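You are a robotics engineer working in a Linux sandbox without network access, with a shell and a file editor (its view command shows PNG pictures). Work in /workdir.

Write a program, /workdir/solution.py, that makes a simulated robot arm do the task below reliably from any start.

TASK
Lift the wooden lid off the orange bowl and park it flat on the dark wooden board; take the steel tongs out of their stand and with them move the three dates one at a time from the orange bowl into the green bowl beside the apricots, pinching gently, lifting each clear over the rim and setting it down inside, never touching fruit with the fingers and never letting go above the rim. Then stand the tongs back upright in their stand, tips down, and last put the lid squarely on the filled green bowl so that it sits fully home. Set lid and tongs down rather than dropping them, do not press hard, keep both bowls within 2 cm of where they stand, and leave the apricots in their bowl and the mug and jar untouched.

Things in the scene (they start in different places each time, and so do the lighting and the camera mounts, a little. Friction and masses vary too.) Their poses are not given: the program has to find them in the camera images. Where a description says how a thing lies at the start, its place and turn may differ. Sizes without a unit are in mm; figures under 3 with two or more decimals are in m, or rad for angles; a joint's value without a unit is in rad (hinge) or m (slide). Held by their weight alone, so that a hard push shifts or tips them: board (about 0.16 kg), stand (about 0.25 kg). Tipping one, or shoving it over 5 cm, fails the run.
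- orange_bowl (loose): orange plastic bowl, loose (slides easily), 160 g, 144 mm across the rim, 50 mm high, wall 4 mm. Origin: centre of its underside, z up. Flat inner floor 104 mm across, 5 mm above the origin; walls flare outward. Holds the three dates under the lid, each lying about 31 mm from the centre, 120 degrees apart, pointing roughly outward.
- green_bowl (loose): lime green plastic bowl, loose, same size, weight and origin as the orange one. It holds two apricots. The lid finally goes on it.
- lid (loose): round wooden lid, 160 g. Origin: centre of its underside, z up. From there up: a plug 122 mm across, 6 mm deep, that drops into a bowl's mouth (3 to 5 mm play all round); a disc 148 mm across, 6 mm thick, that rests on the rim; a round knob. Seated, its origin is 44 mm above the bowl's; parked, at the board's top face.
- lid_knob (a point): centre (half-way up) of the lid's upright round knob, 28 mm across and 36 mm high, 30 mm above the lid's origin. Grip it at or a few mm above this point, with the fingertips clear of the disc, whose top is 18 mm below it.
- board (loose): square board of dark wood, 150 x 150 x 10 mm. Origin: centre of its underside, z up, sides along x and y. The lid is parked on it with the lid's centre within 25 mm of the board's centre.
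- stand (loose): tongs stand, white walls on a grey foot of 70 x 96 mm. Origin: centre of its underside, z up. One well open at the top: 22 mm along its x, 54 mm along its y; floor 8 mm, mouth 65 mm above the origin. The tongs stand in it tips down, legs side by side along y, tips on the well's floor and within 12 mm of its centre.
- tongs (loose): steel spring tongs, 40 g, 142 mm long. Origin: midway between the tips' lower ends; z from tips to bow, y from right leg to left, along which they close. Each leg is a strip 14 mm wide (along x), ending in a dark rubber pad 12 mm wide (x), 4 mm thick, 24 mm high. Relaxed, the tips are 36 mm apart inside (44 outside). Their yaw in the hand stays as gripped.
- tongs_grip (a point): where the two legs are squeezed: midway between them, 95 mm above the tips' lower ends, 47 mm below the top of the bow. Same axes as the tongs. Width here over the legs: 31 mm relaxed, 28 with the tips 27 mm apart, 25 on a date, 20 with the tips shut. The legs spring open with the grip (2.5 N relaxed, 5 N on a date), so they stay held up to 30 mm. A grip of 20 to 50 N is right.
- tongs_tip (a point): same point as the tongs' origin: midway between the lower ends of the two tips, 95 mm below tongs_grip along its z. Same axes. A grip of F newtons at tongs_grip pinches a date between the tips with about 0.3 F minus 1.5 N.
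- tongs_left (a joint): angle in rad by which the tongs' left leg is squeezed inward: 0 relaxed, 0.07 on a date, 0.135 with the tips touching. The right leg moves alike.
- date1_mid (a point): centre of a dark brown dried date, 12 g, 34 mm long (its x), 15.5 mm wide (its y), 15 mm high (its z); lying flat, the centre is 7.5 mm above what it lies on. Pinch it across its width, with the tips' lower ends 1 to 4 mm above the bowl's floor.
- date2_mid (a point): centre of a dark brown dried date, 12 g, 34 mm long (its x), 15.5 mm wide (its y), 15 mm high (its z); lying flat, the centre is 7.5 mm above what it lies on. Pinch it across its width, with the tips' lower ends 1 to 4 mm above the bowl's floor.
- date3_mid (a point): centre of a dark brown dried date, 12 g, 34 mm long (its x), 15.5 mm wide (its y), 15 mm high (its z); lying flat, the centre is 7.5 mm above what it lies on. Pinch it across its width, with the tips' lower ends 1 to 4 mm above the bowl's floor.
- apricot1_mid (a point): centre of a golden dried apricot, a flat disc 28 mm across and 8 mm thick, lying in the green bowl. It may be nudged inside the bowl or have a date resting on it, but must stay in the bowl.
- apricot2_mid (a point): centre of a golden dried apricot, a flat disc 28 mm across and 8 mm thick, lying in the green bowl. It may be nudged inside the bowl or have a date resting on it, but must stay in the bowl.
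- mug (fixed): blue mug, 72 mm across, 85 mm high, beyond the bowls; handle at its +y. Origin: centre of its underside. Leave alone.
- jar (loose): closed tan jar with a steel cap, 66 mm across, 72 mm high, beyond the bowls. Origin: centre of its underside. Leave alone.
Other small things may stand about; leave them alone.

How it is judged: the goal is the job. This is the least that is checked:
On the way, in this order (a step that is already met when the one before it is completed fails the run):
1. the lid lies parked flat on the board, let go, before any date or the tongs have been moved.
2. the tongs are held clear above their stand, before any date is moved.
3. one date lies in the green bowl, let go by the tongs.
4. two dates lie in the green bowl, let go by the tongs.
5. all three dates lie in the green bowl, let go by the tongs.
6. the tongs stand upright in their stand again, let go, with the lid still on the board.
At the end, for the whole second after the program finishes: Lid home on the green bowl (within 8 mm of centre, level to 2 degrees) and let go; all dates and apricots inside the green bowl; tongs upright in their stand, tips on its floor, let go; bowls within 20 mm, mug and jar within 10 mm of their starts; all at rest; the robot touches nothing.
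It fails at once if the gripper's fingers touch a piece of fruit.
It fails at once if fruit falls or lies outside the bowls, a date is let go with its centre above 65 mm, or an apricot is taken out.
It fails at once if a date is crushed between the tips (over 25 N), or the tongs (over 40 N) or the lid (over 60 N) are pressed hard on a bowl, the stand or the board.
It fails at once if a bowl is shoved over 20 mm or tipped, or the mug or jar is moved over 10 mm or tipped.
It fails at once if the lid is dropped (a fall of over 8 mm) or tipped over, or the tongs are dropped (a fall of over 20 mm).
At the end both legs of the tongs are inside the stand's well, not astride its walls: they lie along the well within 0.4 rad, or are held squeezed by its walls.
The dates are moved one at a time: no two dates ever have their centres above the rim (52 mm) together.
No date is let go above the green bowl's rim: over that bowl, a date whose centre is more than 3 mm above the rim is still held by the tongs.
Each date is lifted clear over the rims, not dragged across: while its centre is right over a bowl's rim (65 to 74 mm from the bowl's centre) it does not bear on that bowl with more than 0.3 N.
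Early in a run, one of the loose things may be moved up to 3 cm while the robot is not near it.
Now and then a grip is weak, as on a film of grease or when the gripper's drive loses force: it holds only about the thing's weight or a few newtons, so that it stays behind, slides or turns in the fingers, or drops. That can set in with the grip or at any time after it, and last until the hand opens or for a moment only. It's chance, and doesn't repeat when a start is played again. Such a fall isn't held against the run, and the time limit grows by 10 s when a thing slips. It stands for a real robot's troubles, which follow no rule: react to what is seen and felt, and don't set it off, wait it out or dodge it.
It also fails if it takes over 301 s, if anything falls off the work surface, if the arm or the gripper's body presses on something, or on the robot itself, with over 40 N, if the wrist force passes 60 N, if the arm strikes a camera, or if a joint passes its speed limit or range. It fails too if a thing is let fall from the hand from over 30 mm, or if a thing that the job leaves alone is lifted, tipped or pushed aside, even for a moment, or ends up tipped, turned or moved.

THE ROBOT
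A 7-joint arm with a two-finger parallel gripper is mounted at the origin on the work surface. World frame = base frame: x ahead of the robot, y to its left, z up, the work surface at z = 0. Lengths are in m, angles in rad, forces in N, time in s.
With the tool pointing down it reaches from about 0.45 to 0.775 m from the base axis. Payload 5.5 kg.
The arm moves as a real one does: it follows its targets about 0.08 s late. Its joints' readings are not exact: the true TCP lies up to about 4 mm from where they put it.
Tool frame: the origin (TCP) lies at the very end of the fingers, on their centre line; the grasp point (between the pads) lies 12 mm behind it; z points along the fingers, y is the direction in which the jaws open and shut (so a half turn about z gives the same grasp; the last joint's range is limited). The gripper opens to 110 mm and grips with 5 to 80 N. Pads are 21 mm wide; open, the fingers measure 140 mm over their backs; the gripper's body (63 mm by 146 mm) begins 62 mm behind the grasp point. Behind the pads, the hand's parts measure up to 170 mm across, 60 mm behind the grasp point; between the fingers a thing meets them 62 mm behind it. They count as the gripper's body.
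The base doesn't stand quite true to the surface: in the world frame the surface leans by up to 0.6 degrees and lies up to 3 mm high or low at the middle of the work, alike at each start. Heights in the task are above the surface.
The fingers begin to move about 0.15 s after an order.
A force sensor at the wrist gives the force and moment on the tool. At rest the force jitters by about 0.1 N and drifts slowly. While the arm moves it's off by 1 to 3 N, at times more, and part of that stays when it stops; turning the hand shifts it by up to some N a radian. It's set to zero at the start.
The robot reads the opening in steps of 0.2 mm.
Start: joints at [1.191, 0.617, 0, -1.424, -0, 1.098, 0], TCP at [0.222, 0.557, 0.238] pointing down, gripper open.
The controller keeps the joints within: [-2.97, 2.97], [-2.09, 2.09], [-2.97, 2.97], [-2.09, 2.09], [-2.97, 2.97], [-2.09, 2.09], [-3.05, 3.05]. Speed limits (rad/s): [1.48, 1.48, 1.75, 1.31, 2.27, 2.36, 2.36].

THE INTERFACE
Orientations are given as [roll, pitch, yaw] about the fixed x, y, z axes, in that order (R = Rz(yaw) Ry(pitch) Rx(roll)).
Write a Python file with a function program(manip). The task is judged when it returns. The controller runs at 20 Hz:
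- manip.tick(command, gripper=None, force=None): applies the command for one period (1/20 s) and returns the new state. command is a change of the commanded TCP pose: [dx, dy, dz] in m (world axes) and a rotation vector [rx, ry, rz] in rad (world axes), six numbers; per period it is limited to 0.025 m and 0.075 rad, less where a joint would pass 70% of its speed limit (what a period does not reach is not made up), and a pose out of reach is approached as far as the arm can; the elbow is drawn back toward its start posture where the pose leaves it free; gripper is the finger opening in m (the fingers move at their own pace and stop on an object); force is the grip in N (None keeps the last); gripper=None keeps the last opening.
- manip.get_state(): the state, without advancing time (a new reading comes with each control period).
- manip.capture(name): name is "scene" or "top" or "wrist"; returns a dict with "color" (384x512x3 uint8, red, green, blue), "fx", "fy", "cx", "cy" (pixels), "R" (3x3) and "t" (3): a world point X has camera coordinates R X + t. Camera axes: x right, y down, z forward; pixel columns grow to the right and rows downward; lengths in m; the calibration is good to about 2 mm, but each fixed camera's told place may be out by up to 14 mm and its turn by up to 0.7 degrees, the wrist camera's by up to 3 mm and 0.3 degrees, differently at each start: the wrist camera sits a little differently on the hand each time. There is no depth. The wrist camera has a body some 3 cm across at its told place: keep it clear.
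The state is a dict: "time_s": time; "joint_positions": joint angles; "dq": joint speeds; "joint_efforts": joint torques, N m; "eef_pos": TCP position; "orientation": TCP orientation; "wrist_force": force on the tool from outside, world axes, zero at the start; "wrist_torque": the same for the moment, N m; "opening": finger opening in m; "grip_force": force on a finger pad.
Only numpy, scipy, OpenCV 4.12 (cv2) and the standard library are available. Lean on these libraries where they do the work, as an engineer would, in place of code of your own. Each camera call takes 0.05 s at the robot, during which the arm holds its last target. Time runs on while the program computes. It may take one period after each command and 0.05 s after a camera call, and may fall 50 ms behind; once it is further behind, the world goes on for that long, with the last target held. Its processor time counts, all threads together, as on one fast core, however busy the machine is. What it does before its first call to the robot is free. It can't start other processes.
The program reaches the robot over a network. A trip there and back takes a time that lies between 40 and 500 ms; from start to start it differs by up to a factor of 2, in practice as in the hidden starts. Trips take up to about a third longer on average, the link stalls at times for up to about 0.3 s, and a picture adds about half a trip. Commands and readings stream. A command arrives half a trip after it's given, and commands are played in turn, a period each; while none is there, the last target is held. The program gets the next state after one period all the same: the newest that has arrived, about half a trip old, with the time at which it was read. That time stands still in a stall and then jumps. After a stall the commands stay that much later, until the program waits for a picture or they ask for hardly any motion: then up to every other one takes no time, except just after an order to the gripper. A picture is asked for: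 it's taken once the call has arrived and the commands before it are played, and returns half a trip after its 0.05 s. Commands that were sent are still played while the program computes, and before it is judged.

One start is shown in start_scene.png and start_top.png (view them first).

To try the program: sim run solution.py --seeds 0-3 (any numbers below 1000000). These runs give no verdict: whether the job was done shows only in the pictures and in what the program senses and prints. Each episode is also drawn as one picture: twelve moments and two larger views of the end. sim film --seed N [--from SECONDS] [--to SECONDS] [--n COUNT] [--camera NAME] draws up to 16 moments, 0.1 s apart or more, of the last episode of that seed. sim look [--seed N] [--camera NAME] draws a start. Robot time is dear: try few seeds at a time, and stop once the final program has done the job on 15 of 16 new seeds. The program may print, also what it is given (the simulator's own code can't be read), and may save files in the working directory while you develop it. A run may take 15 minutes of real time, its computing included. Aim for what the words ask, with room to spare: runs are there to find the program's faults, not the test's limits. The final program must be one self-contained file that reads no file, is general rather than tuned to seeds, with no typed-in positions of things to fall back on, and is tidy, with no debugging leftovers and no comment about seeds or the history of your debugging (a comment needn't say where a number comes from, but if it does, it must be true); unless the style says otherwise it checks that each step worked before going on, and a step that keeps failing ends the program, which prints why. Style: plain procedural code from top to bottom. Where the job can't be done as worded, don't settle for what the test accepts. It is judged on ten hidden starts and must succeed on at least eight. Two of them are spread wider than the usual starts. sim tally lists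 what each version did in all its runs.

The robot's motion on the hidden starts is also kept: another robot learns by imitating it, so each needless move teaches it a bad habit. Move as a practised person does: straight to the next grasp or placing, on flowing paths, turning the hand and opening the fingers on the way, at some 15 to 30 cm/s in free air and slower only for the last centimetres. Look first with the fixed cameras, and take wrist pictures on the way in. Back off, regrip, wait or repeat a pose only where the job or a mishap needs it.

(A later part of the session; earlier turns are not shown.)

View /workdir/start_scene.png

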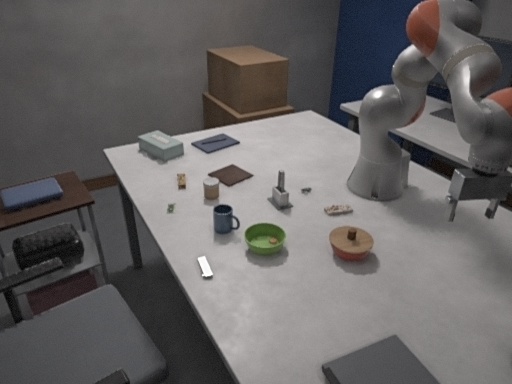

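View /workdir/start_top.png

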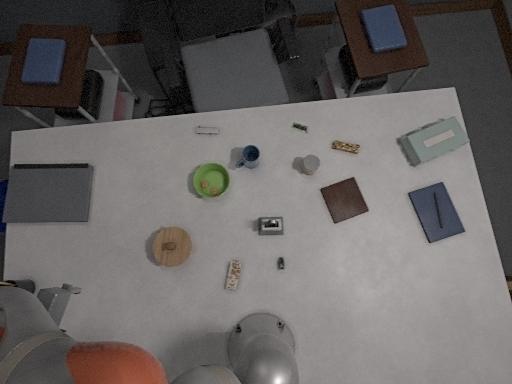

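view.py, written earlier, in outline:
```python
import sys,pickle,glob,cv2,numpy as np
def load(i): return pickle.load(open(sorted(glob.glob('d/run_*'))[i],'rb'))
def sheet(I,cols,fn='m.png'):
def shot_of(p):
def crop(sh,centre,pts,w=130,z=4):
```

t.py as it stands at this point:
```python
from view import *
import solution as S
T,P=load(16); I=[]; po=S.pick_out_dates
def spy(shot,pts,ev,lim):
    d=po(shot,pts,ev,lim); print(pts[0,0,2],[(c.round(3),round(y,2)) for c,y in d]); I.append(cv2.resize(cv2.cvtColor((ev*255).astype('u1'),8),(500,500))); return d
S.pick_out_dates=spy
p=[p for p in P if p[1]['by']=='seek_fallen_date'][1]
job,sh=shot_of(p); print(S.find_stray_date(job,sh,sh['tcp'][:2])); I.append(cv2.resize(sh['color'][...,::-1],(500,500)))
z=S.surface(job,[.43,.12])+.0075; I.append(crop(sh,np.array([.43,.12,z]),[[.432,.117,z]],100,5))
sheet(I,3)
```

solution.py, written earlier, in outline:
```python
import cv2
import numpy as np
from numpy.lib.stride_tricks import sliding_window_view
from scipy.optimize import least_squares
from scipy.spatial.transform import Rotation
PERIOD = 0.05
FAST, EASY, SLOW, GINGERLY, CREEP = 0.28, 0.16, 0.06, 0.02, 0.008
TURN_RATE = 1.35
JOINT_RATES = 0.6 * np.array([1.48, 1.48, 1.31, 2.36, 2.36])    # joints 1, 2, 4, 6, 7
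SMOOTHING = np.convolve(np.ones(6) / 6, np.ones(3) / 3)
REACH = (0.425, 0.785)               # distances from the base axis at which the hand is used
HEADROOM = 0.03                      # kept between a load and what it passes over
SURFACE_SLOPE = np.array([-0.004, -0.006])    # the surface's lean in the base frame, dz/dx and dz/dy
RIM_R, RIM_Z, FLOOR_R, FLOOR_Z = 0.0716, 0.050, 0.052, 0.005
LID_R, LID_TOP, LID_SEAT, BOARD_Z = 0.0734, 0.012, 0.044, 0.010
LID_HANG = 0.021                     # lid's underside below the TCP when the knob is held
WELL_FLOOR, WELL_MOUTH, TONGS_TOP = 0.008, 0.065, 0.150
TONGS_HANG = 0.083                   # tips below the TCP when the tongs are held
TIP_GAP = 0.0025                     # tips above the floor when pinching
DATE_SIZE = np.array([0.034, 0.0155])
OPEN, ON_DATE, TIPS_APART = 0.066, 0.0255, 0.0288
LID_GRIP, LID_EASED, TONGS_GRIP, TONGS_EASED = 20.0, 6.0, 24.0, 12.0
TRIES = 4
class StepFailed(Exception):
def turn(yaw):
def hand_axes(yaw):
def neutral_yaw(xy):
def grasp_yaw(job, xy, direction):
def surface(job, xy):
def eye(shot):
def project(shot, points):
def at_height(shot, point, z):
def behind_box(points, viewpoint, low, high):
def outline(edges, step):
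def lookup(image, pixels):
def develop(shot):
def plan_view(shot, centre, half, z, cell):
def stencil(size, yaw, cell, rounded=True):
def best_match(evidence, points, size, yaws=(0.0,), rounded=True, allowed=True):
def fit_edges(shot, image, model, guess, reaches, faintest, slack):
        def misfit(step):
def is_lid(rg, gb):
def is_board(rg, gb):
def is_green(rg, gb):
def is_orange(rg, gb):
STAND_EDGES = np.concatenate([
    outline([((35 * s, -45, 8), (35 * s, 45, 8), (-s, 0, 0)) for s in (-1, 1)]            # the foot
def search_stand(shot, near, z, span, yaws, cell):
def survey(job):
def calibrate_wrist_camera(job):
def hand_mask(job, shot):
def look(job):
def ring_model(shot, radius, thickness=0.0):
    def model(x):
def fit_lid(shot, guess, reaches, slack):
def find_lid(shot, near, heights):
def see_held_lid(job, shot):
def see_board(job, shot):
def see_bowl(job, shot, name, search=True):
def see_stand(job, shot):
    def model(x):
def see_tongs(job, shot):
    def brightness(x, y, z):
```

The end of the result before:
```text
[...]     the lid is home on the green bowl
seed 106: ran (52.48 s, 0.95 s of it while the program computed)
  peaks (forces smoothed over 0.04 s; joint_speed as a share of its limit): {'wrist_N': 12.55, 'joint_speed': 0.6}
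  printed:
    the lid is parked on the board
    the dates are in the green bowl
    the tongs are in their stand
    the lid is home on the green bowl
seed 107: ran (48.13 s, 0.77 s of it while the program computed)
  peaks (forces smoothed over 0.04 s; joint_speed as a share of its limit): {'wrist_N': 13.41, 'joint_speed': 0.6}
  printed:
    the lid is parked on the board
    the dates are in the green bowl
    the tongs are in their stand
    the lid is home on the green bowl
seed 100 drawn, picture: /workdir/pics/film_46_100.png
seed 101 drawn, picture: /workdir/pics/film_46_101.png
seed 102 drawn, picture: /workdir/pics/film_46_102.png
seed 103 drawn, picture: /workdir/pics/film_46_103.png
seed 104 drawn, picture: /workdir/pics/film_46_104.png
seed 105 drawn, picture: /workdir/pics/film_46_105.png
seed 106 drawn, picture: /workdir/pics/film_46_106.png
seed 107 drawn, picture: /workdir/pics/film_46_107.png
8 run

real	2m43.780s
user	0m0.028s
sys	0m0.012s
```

```bash
cd /workdir; cat > ends.py <<'E'
import sys,glob,cv2
from view import sheet
I=[]
for n in range(int(sys.argv[1]),int(sys.argv[2])+1):
    im=cv2.imread(sorted(glob.glob('pics/film_*_%d.png'%n))[-1])[675:].copy(); cv2.putText(im,str(n),(520,40),0,1,(0,255,255),2)
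    I.append(cv2.resize(im,None,fx=.82,fy=.82,interpolation=cv2.INTER_AREA))
sheet(I,2)
E
python3 ends.py 100 107; md5sum solution.py; grep -c DBG solution.py; sim tally | tail -8
```

View /workdir/m.png

```text
1067032ba35ad2e7c13b7a5fe0e0795c  solution.py
0
version 2, probe0.py: 14 runs, on seeds 2-15; peak wrist force 0 N, highest fall 0 mm, largest shift of a thing to be left alone 0 mm
version 3, probe1.py: 2 runs, on seeds 2-3; peak wrist force 60 N, highest fall 0 mm, largest shift of a thing to be left alone 0 mm
version 4, dev.py: 1 runs, on seeds 3; peak wrist force 12 N, highest fall 1 mm, largest shift of a thing to be left alone 0 mm
version 5, dev.py: 3 runs, on seeds 0-2; peak wrist force 13 N, highest fall 1 mm, largest shift of a thing to be left alone 5 mm
version 6, dev.py: 8 runs, on seeds 4-11; peak wrist force 13 N, highest fall 1 mm, largest shift of a thing to be left alone 0 mm
version 7, fault.py: 4 runs, on seeds 12-15; peak wrist force 41 N, highest fall 59 mm, largest shift of a thing to be left alone 3 mm
version 8, fault.py: 4 runs, on seeds 15-18; peak wrist force 35 N, highest fall 59 mm, largest shift of a thing to be left alone 1 mm
version 9, solution.py as it stands: 8 runs, on seeds 100-107; peak wrist force 14 N, highest fall 1 mm, largest shift of a thing to be left alone 2 mm
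```

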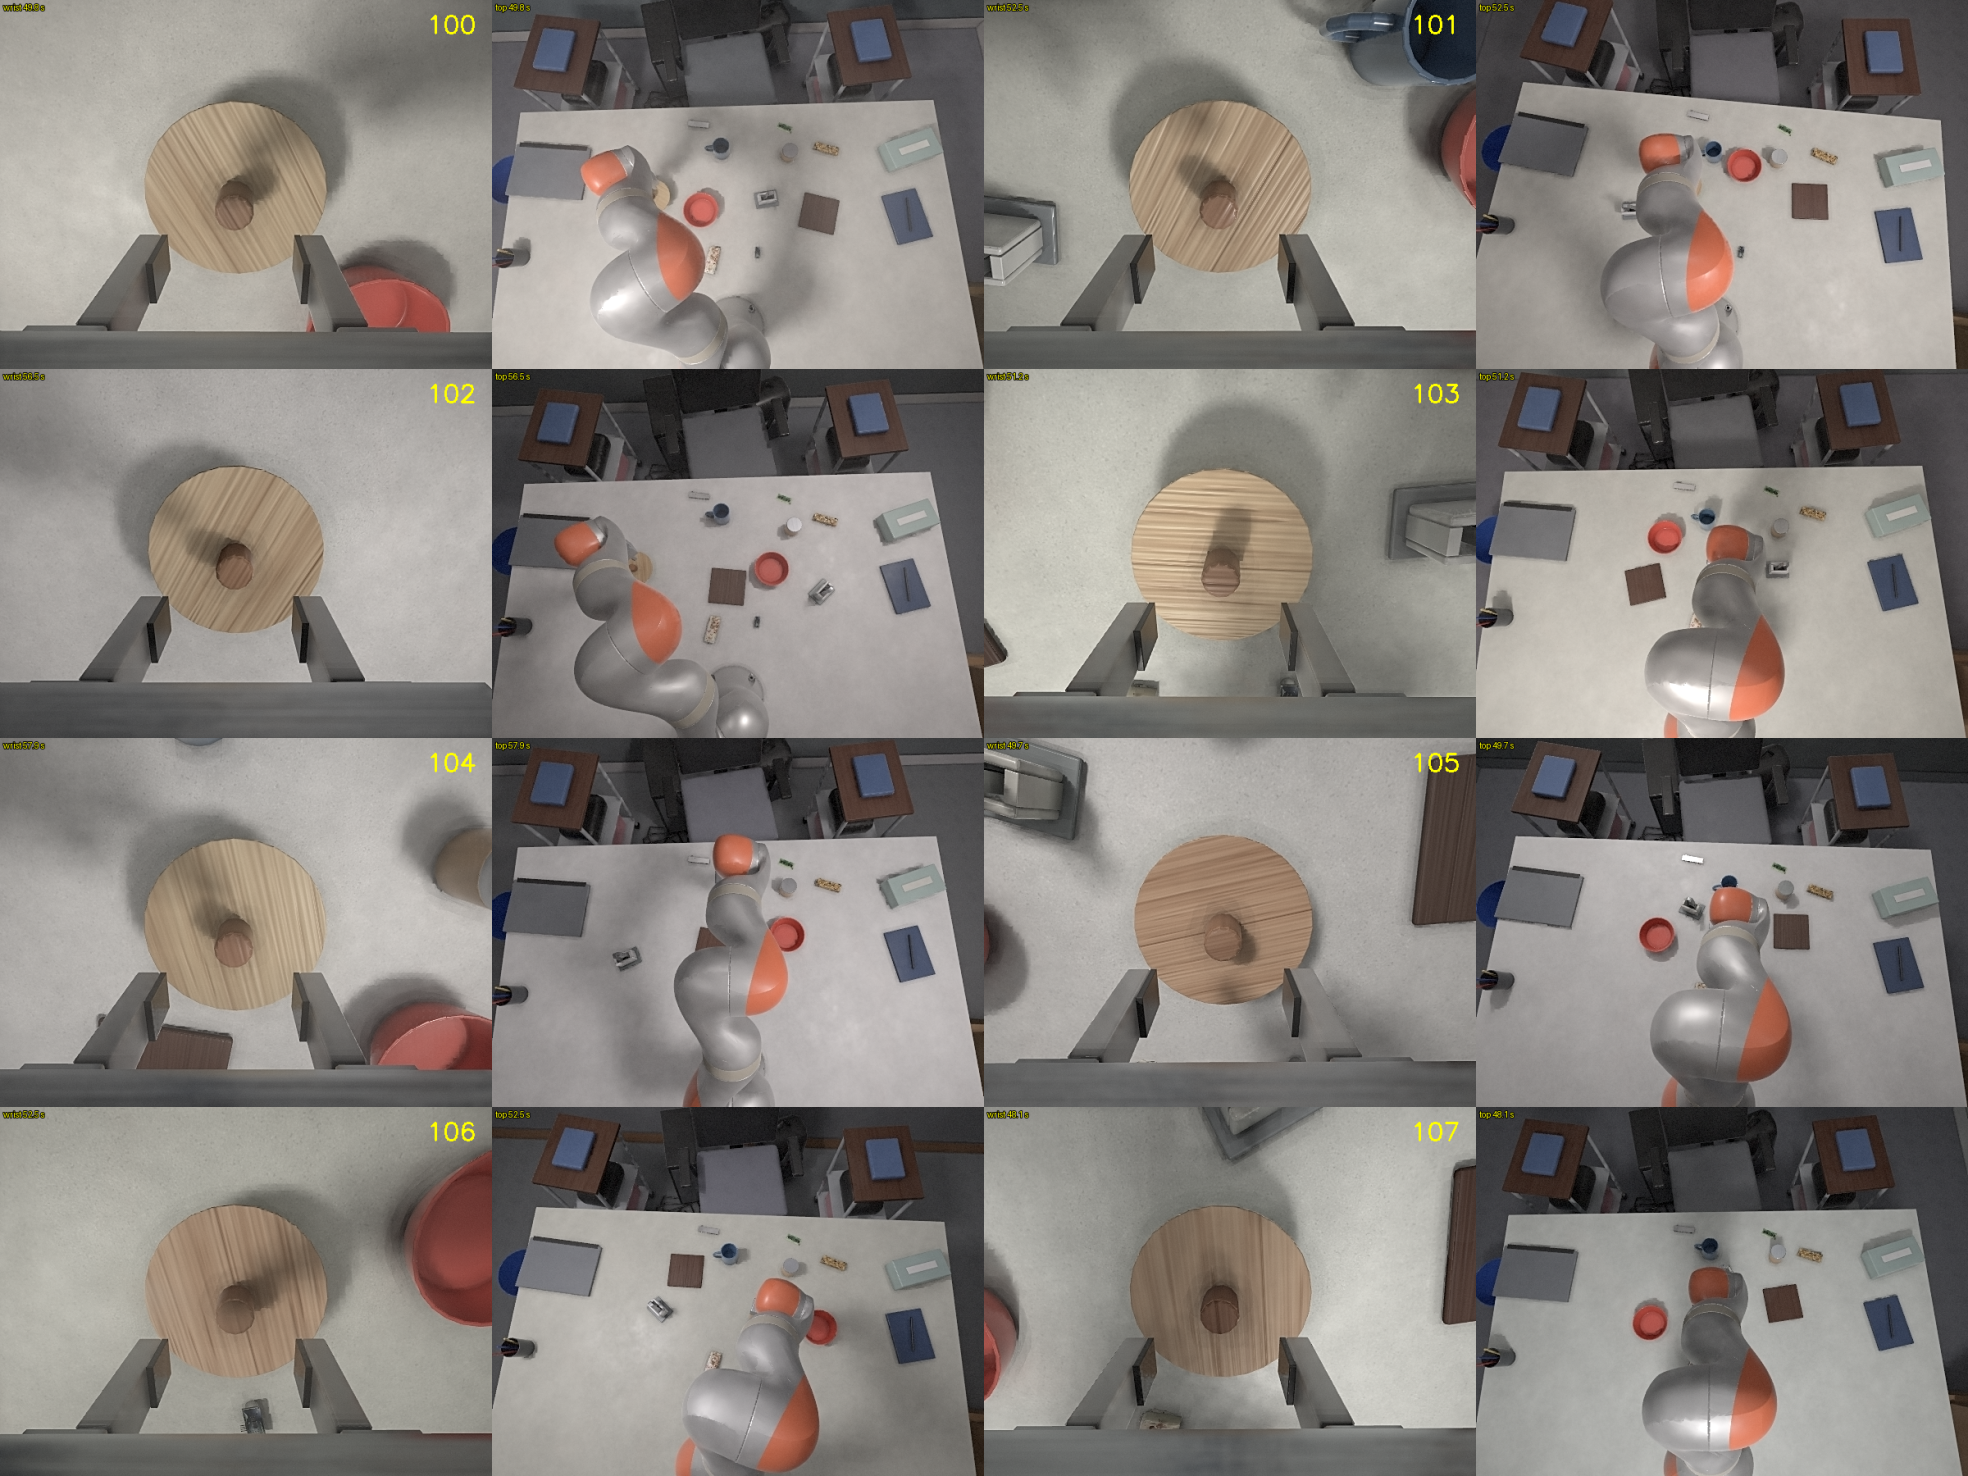

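```bash
cd /workdir; cat > t.py <<'E'
from view import *
import solution as S
np.set_printoptions(precision=1,suppress=True,linewidth=220)
for i in range(2,len(glob.glob('d/run_*'))):
    T,P=load(i); B={'orange':[],'green':[]}; A=[]
    for p in P[2:]:
        if p[1]['by'] in('look_into','move_date'):
            job,sh=shot_of(p); n=min(B,key=lambda n:np.linalg.norm(job[n]-sh['tcp'][:2]))
            S.see_bowl(job,sh,n); B[n].append(job[n]*1e3)
            if n=='green':
                pts,rg,gb,b,seen=S.plan_view(sh,job[n],.056,S.surface(job,job[n])+.012,.001)
                m=cv2.morphologyEx(((rg>.12)&(rg+gb>.35)&seen).astype('u1'),cv2.MORPH_OPEN,np.ones((7,7)))
                k,l,st,_=cv2.connectedComponentsWithStats(m)
                A.append(np.array([pts[l==j][:,:2].mean(0)*1e3 for j in range(1,k) if st[j,4]>300]))
    d=lambda L:max([np.linalg.norm(x-L[0]) for x in L],default=0)
    ap=[max(np.linalg.norm(a[:,None]-A[0][None],axis=-1).min(1)) for a in A[1:] if len(a)==2==len(A[0])]
    print(i,'orange %.1f green %.1f'%(d(B['orange']),d(B['green'])),'apricots',np.array(ap))
T,P=load(4); k=[p[3] for p in P if p[1]['by']=='move_date'][3]
for c,g,f,s in T[k+24:k+52]: print(round(s['time_s'],2),g,(s['eef_pos']*1e3).round(1),s['wrist_force'].round(1),round(s['opening']*1e3,1),round(s['grip_force'],1))
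E
python3 t.py; sim tally | head -3; sim tally --help
```

```text
2 orange 0.6 green 0.7 apricots [0.9 0.7]
3 orange 0.2 green 1.2 apricots [1.1 1.1]
4 orange 1.1 green 3.7 apricots [1.6 4.9]
5 orange 0.2 green 0.4 apricots [0.2 0.2 0.3]
6 orange 0.7 green 0.6 apricots [0.2 0.3 0.4]
7 orange 0.3 green 0.7 apricots [0.5 0.4 0.5]
8 orange 1.1 green 1.7 apricots [1.  2.2 2.3]
9 orange 0.5 green 0.6 apricots [0.1 1.1 1. ]
10 orange 0.1 green 0.2 apricots [0.5 1.  0.9]
11 orange 1.4 green 0.6 apricots [0.6 0.7 0.8]
12 orange 0.0 green 0.0 apricots []
13 orange 3.2 green 0.2 apricots [0.2 0.5]
14 orange 0.4 green 0.2 apricots [0.7 0.4]
15 orange 1.1 green 1.4 apricots [1.1 1.5]
16 orange 1.4 green 1.3 apricots [0.6 0.7]
17 orange 0.8 green 0.6 apricots [3.1 3.5]
18 orange 1.2 green 1.0 apricots [0.5 1.5]
19 orange 0.0 green 0.0 apricots []
33.51 0.0 [ 536.2 -400.    89.5] [-0.3  0.4 -0.3] 25.7 13.9
33.57 0.0 [ 536.2 -400.    89.1] [ 0.   0.2 -0.4] 25.7 13.9
33.61 0.0 [ 536.2 -400.    88.8] [ 0.2  0.4 -0.4] 25.7 13.9
33.65 0.0 [ 536.2 -400.    88.5] [ 0.4  0.2 -0.5] 25.7 13.9
33.71 0.0 [ 536.2 -400.    88. ] [ 0.1  0.4 -0.4] 25.7 13.9
33.76 0.0 [ 536.2 -400.    87.6] [ 0.1  0.3 -0.8] 25.7 13.9
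33.81 0.0 [ 536.2 -400.    87.2] [0.5 0.2 0.1] 25.7 13.8
33.85 0.0 [ 536.2 -400.    86.9] [ 0.4 -0.1  2.7] 25.7 13.8
33.91 0.0288 [ 536.2 -400.    86.5] [-0.  -0.   2.8] 25.7 13.8
33.95 0.0288 [ 536.2 -400.    86.2] [-0.2  0.   2.8] 25.7 13.8
34.01 0.0288 [ 536.3 -400.1   85.8] [ 0.3 -0.1  5.3] 25.5 23.8
34.06 0.0288 [ 536.3 -400.1   85.5] [0.4 0.  4.1] 25.5 23.8
34.1 0.0288 [ 536.3 -400.1   85.5] [0.  0.2 5.6] 25.5 23.8
34.17 0.0288 [ 536.3 -400.1   85.4] [ 0.5 -0.1  2.2] 27.2 2.4
34.21 0.0288 [ 536.4 -400.1   85.4] [ 0.9 -0.1  3.3] 28.1 2.0
34.27 0.0288 [ 536.3 -400.1   85.4] [ 0.6 -0.   1.9] 28.7 2.6
34.29 0.0288 [ 536.3 -400.1   85.4] [0.5 0.1 2. ] 28.7 2.5
34.37 0.0288 [ 536.3 -400.    85.5] [ 0.3 -0.1 -0.3] 28.9 3.4
34.39 0.0288 [ 536.2 -400.    85.7] [-0.4 -0.1 -1.3] 28.9 3.5
34.39 0.0288 [ 536.2 -400.    85.7] [-0.4 -0.1 -1.3] 28.9 3.5
34.39 0.0288 [ 536.2 -400.    85.7] [-0.4 -0.1 -1.3] 28.9 3.5
34.56 0.0288 [ 536.2 -400.    92.8] [-0.9  0.5  2.2] 28.9 3.4
34.6 0.0288 [ 536.3 -400.1   93.6] [-0.  -0.1  0.6] 28.9 3.4
34.65 0.0288 [ 536.2 -400.1   93.9] [ 0.3  0.2 -2.8] 28.9 3.4
34.71 0.0288 [ 536.  -399.8   97. ] [-0.5 -0.1 -3.2] 28.9 3.4
34.77 0.0288 [ 536.  -399.8  103.8] [ 0.6  1.  -1.4] 28.9 3.4
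34.81 0.0288 [ 536.1 -399.9  110. ] [-0.   1.6 -1.4] 28.9 3.4
34.85 0.0288 [ 536.1 -399.9  116.9] [-0.1  2.4 -1.3] 28.9 3.4
version 1, probe0.py: 2 runs, on seeds 0-1; peak wrist force 0 N, highest fall 0 mm, largest shift of a thing to be left alone 0 mm
version 2, probe0.py: 14 runs, on seeds 2-15; peak wrist force 0 N, highest fall 0 mm, largest shift of a thing to be left alone 0 mm
version 3, probe1.py: 2 runs, on seeds 2-3; peak wrist force 60 N, highest fall 0 mm, largest shift of a thing to be left alone 0 mm
usage: sim tally [-h] [program]

positional arguments:
  program

options:
  -h, --help  show this help message and exit
```

```bash
cd /workdir; sim run solution.py --seeds 108-115 | grep -v drawn; python3 ends.py 108 115; sim tally | tail -1
```

View /workdir/m.png

```text
seed 108: ran (51.71 s, 0.99 s of it while the program computed)
  peaks (forces smoothed over 0.04 s; joint_speed as a share of its limit): {'wrist_N': 13.17, 'joint_speed': 0.6}
  printed:
    the lid is parked on the board
    the dates are in the green bowl
    the tongs are in their stand
    the lid is home on the green bowl
seed 109: ran (59.34 s, 1.02 s of it while the program computed)
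  peaks (forces smoothed over 0.04 s; joint_speed as a share of its limit): {'wrist_N': 13.56, 'joint_speed': 0.6}
  printed:
    the lid is parked on the board
    the dates are in the green bowl
    the tongs are in their stand
    the lid is home on the green bowl
seed 110: ran (57.38 s, 0.94 s of it while the program computed)
  peaks (forces smoothed over 0.04 s; joint_speed as a share of its limit): {'wrist_N': 11.65, 'joint_speed': 0.48}
  printed:
    the lid is parked on the board
    the dates are in the green bowl
    the tongs are in their stand
    the lid is home on the green bowl
seed 111: ran (62.35 s, 1.15 s of it while the program computed)
  peaks (forces smoothed over 0.04 s; joint_speed as a share of its limit): {'wrist_N': 11.91, 'joint_speed': 0.57}
  printed:
    the lid is parked on the board
    the dates are in the green bowl
    the tongs are in their stand
    the lid slipped
    the lid is home on the green bowl
seed 112: ran (57.04 s, 0.98 s of it while the program computed)
  peaks (forces smoothed over 0.04 s; joint_speed as a share of its limit): {'wrist_N': 12.83, 'joint_speed': 0.6}
  printed:
    the lid is parked on the board
    the dates are in the green bowl
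    the tongs are in their stand
    the lid is home on the green bowl
seed 113: ran (49.02 s, 0.82 s of it while the program computed)
  peaks (forces smoothed over 0.04 s; joint_speed as a share of its limit): {'wrist_N': 12.24, 'joint_speed': 0.57}
  printed:
    the lid is parked on the board
    the dates are in the green bowl
    the tongs are in their stand
    the lid is home on the green bowl
seed 114: ran (51.18 s, 0.78 s of it while the program computed)
  peaks (forces smoothed over 0.04 s; joint_speed as a share of its limit): {'wrist_N': 12.38, 'joint_speed': 0.58}
  printed:
    the lid is parked on the board
    the dates are in the green bowl
    the tongs are in their stand
    the lid is home on the green bowl
seed 115: ran (50.98 s, 0.62 s of it while the program computed)
  peaks (forces smoothed over 0.04 s; joint_speed as a share of its limit): {'wrist_N': 13.21, 'joint_speed': 0.57}
  printed:
    the lid is parked on the board
    the dates are in the green bowl
    the tongs are in their stand
    the lid is home on the green bowl
8 run
version 9, solution.py as it stands: 16 runs, on seeds 100-115; peak wrist force 14 N, highest fall 1 mm, largest shift of a thing to be left alone 2 mm
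```

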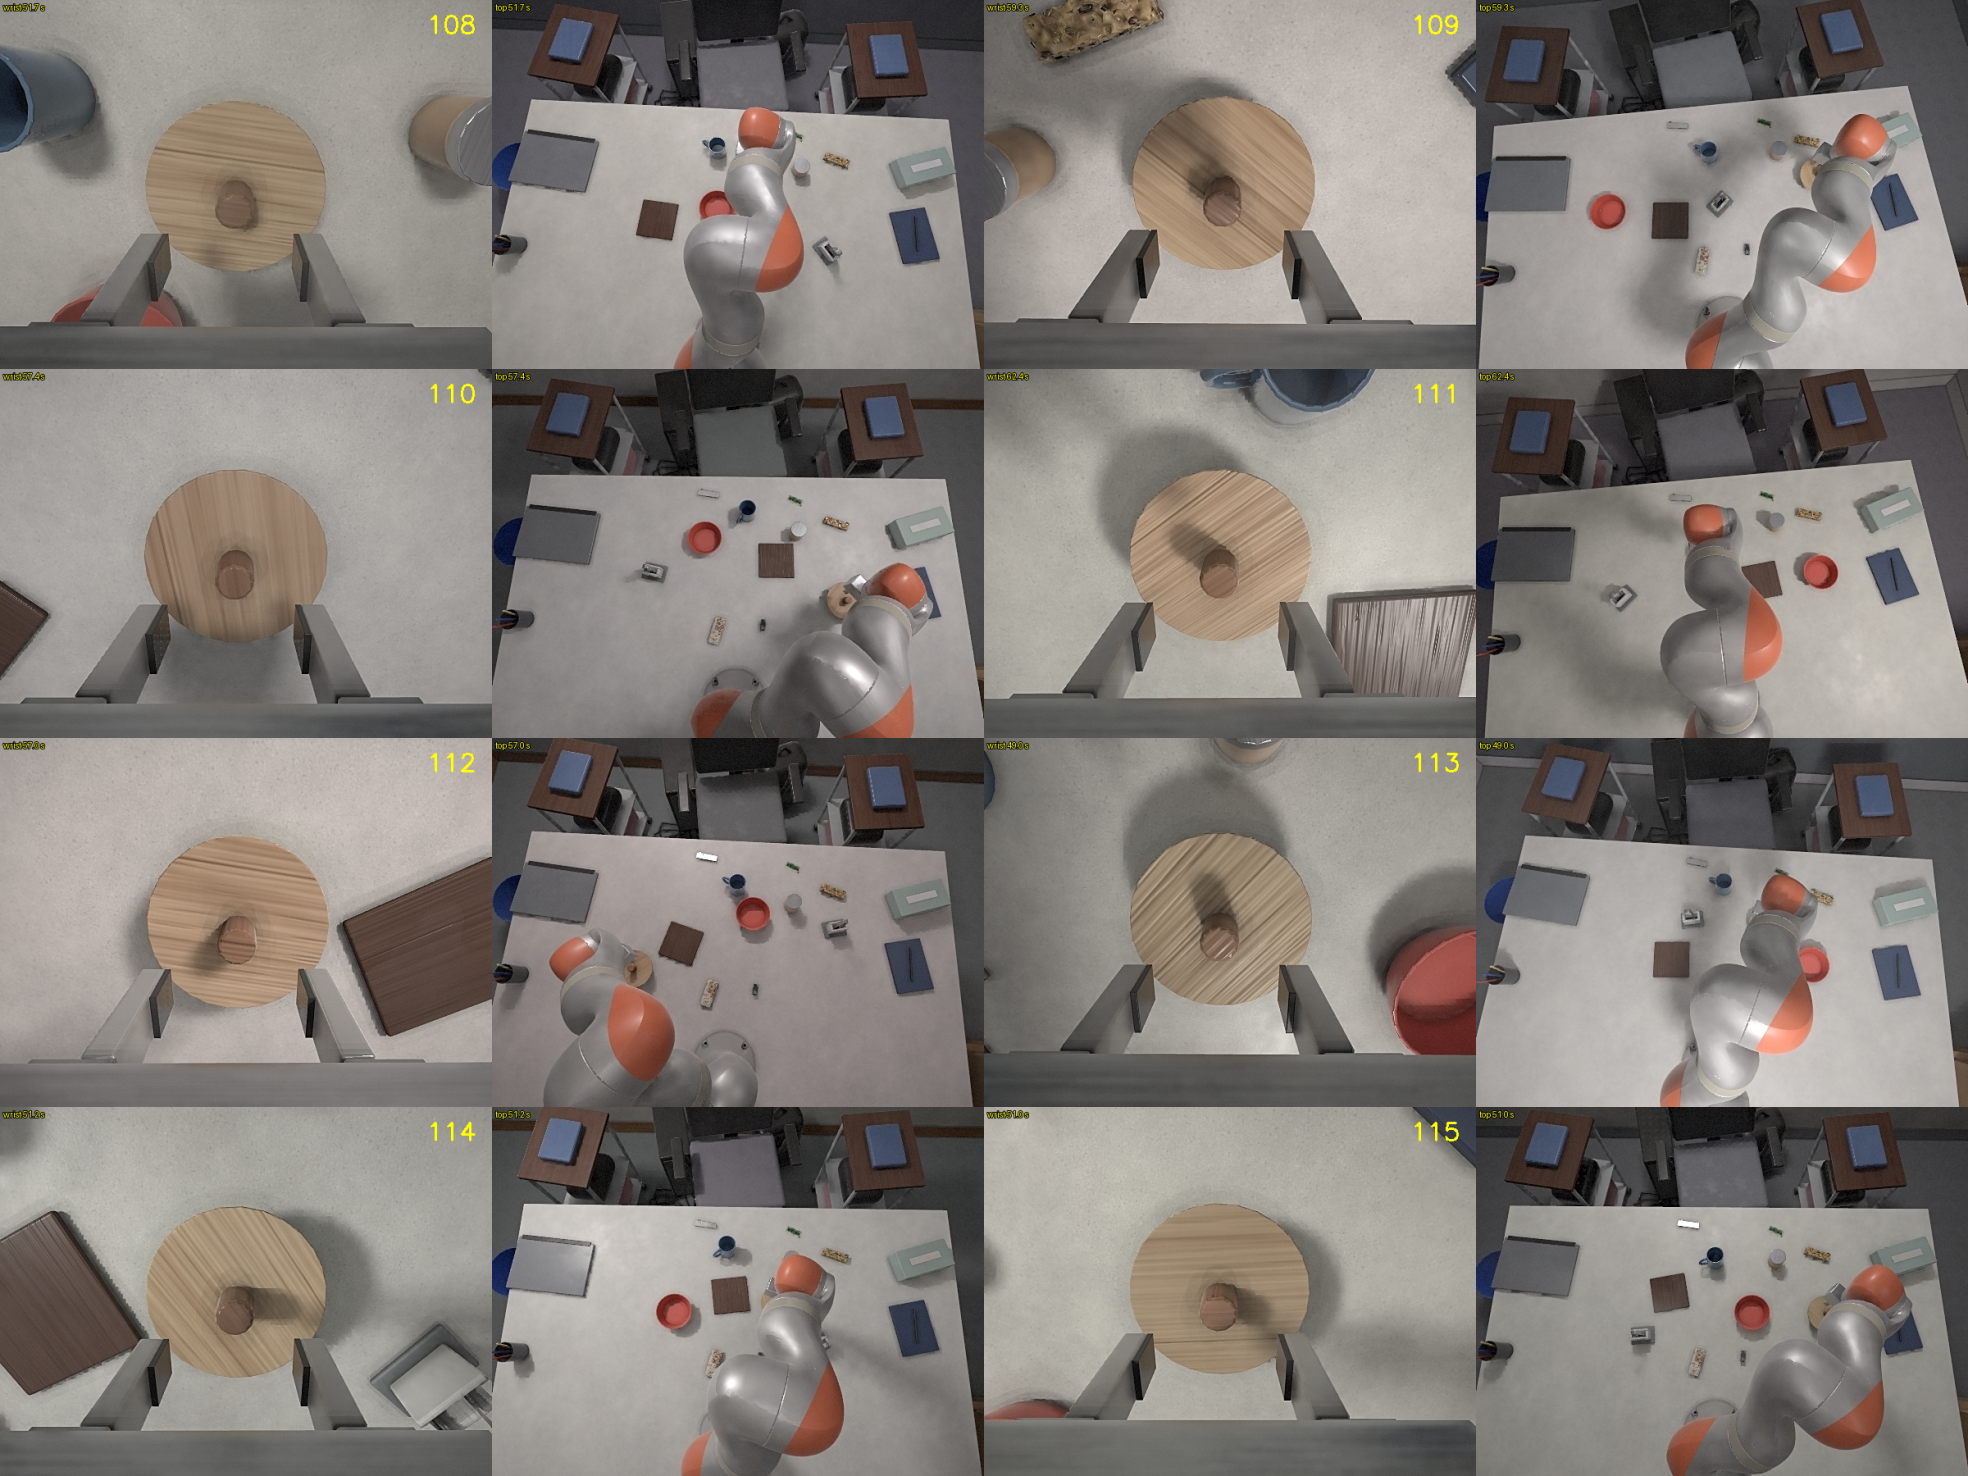

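```bash
cd /workdir; a=$(sim film --seed 111 --from 48 --to 60 --n 12 --camera wrist | awk '{print $2}'); cp $a f1.png; b=$(sim film --seed 107 --from 33 --to 44 --n 12 --camera wrist | awk '{print $2}'); cp $b f2.png; md5sum solution.py
```

View /workdir/f1.png

View /workdir/f2.png

```text
1067032ba35ad2e7c13b7a5fe0e0795c  solution.py
```

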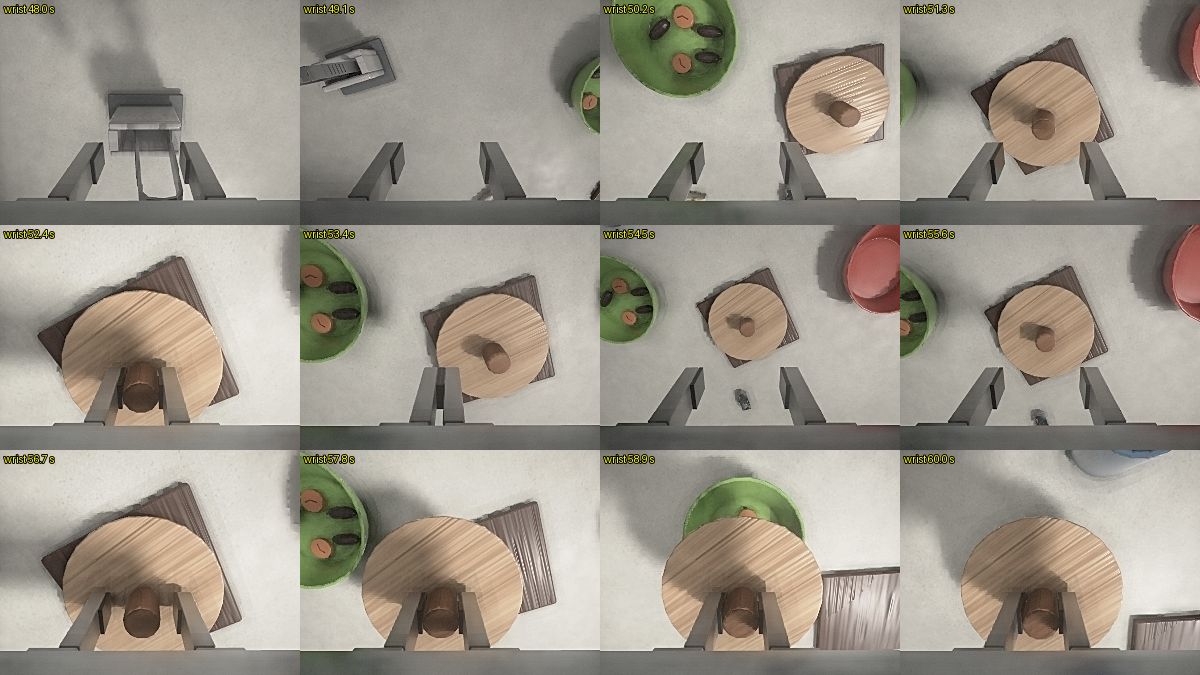

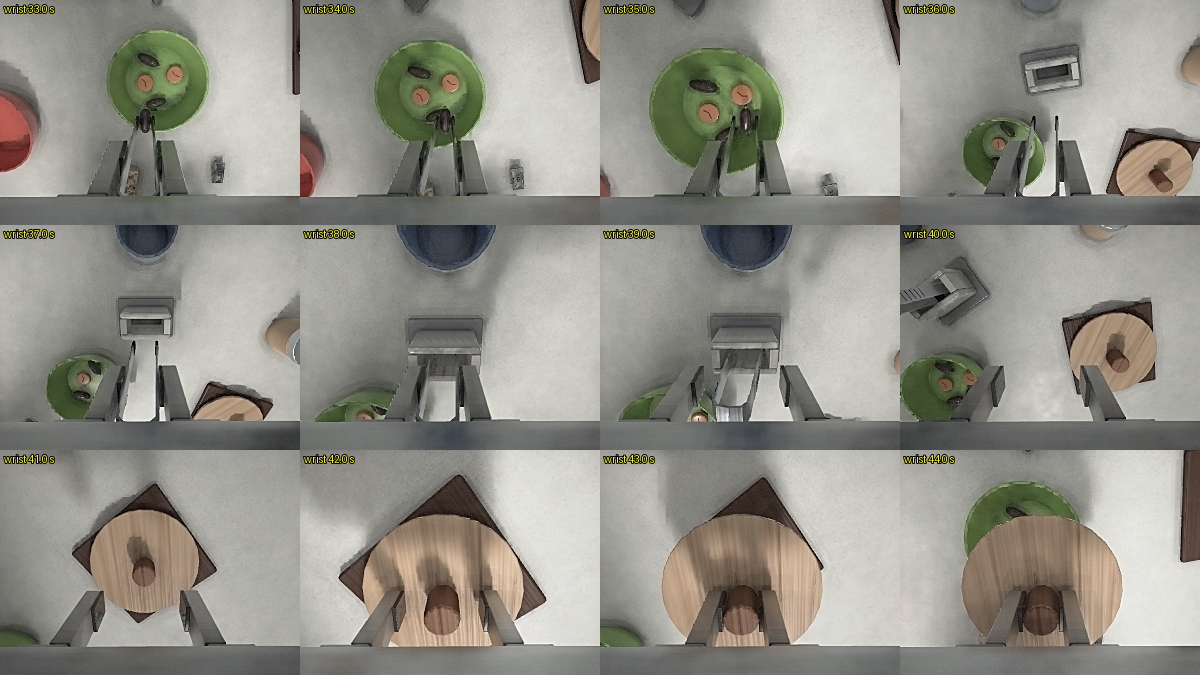

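```bash
cd /workdir; a=$(sim film --seed 111 --from 46.2 --to 49.2 --n 16 --camera wrist | awk '{print $2}'); cp $a f1.png; python3 -c "
import cv2,glob
from view import sheet
I=[]
for n,(x,y) in {111:(767,277),110:(797,247),109:(898,248),108:(1009,305),104:(763,269),102:(1002,272)}.items():
    im=cv2.imread(sorted(glob.glob('pics/film_*_%d.png'%n))[-1])[675:]; I.append(cv2.resize(im[y-32:y+32,x-32:x+32],(384,384),interpolation=cv2.INTER_CUBIC))
sheet(I,3)"
```

View /workdir/f1.png

View /workdir/m.png

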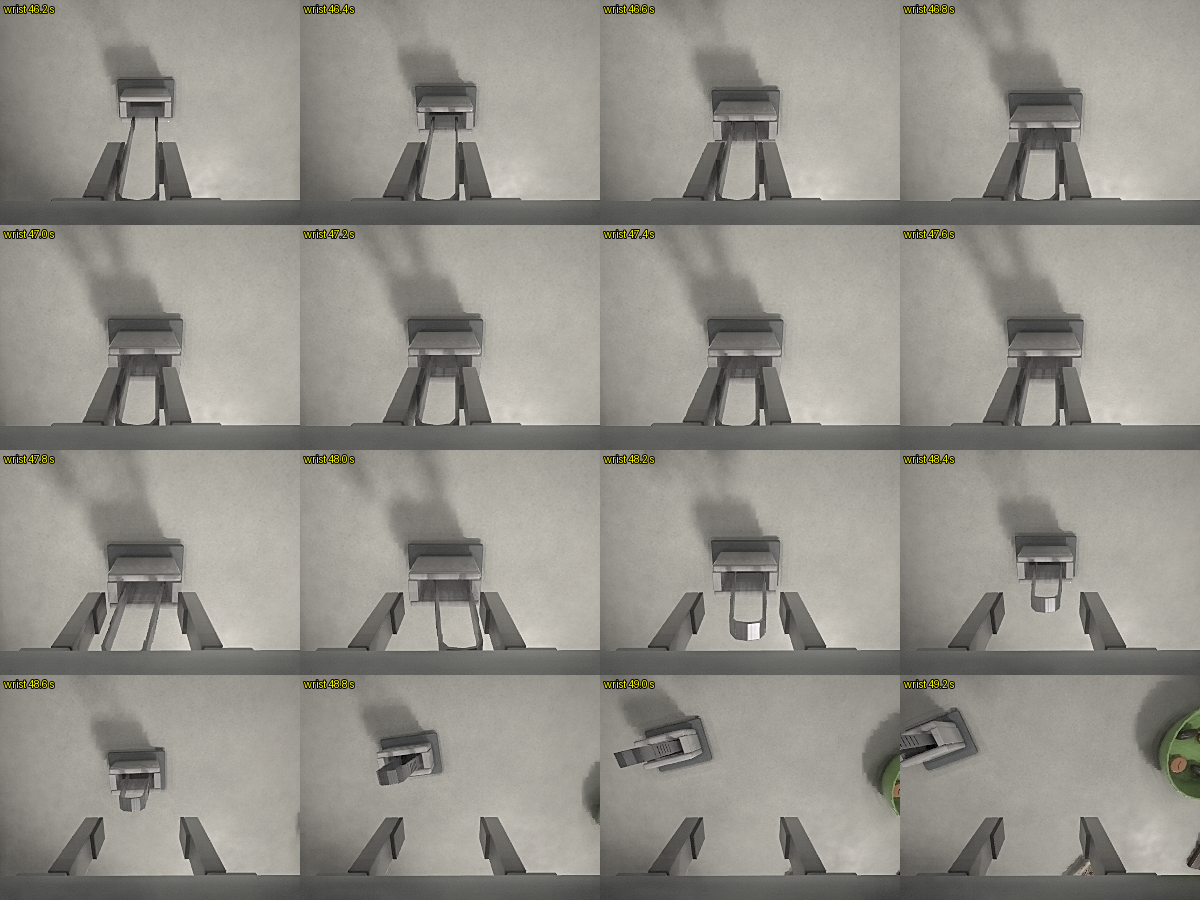

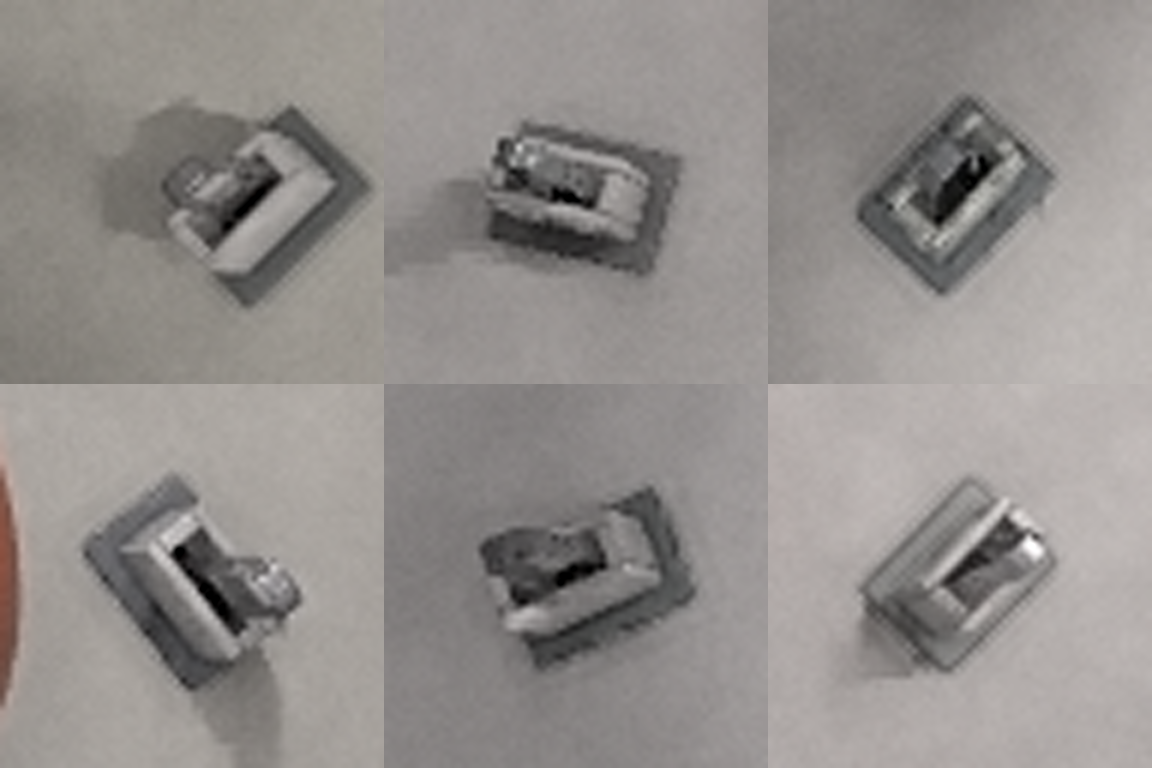

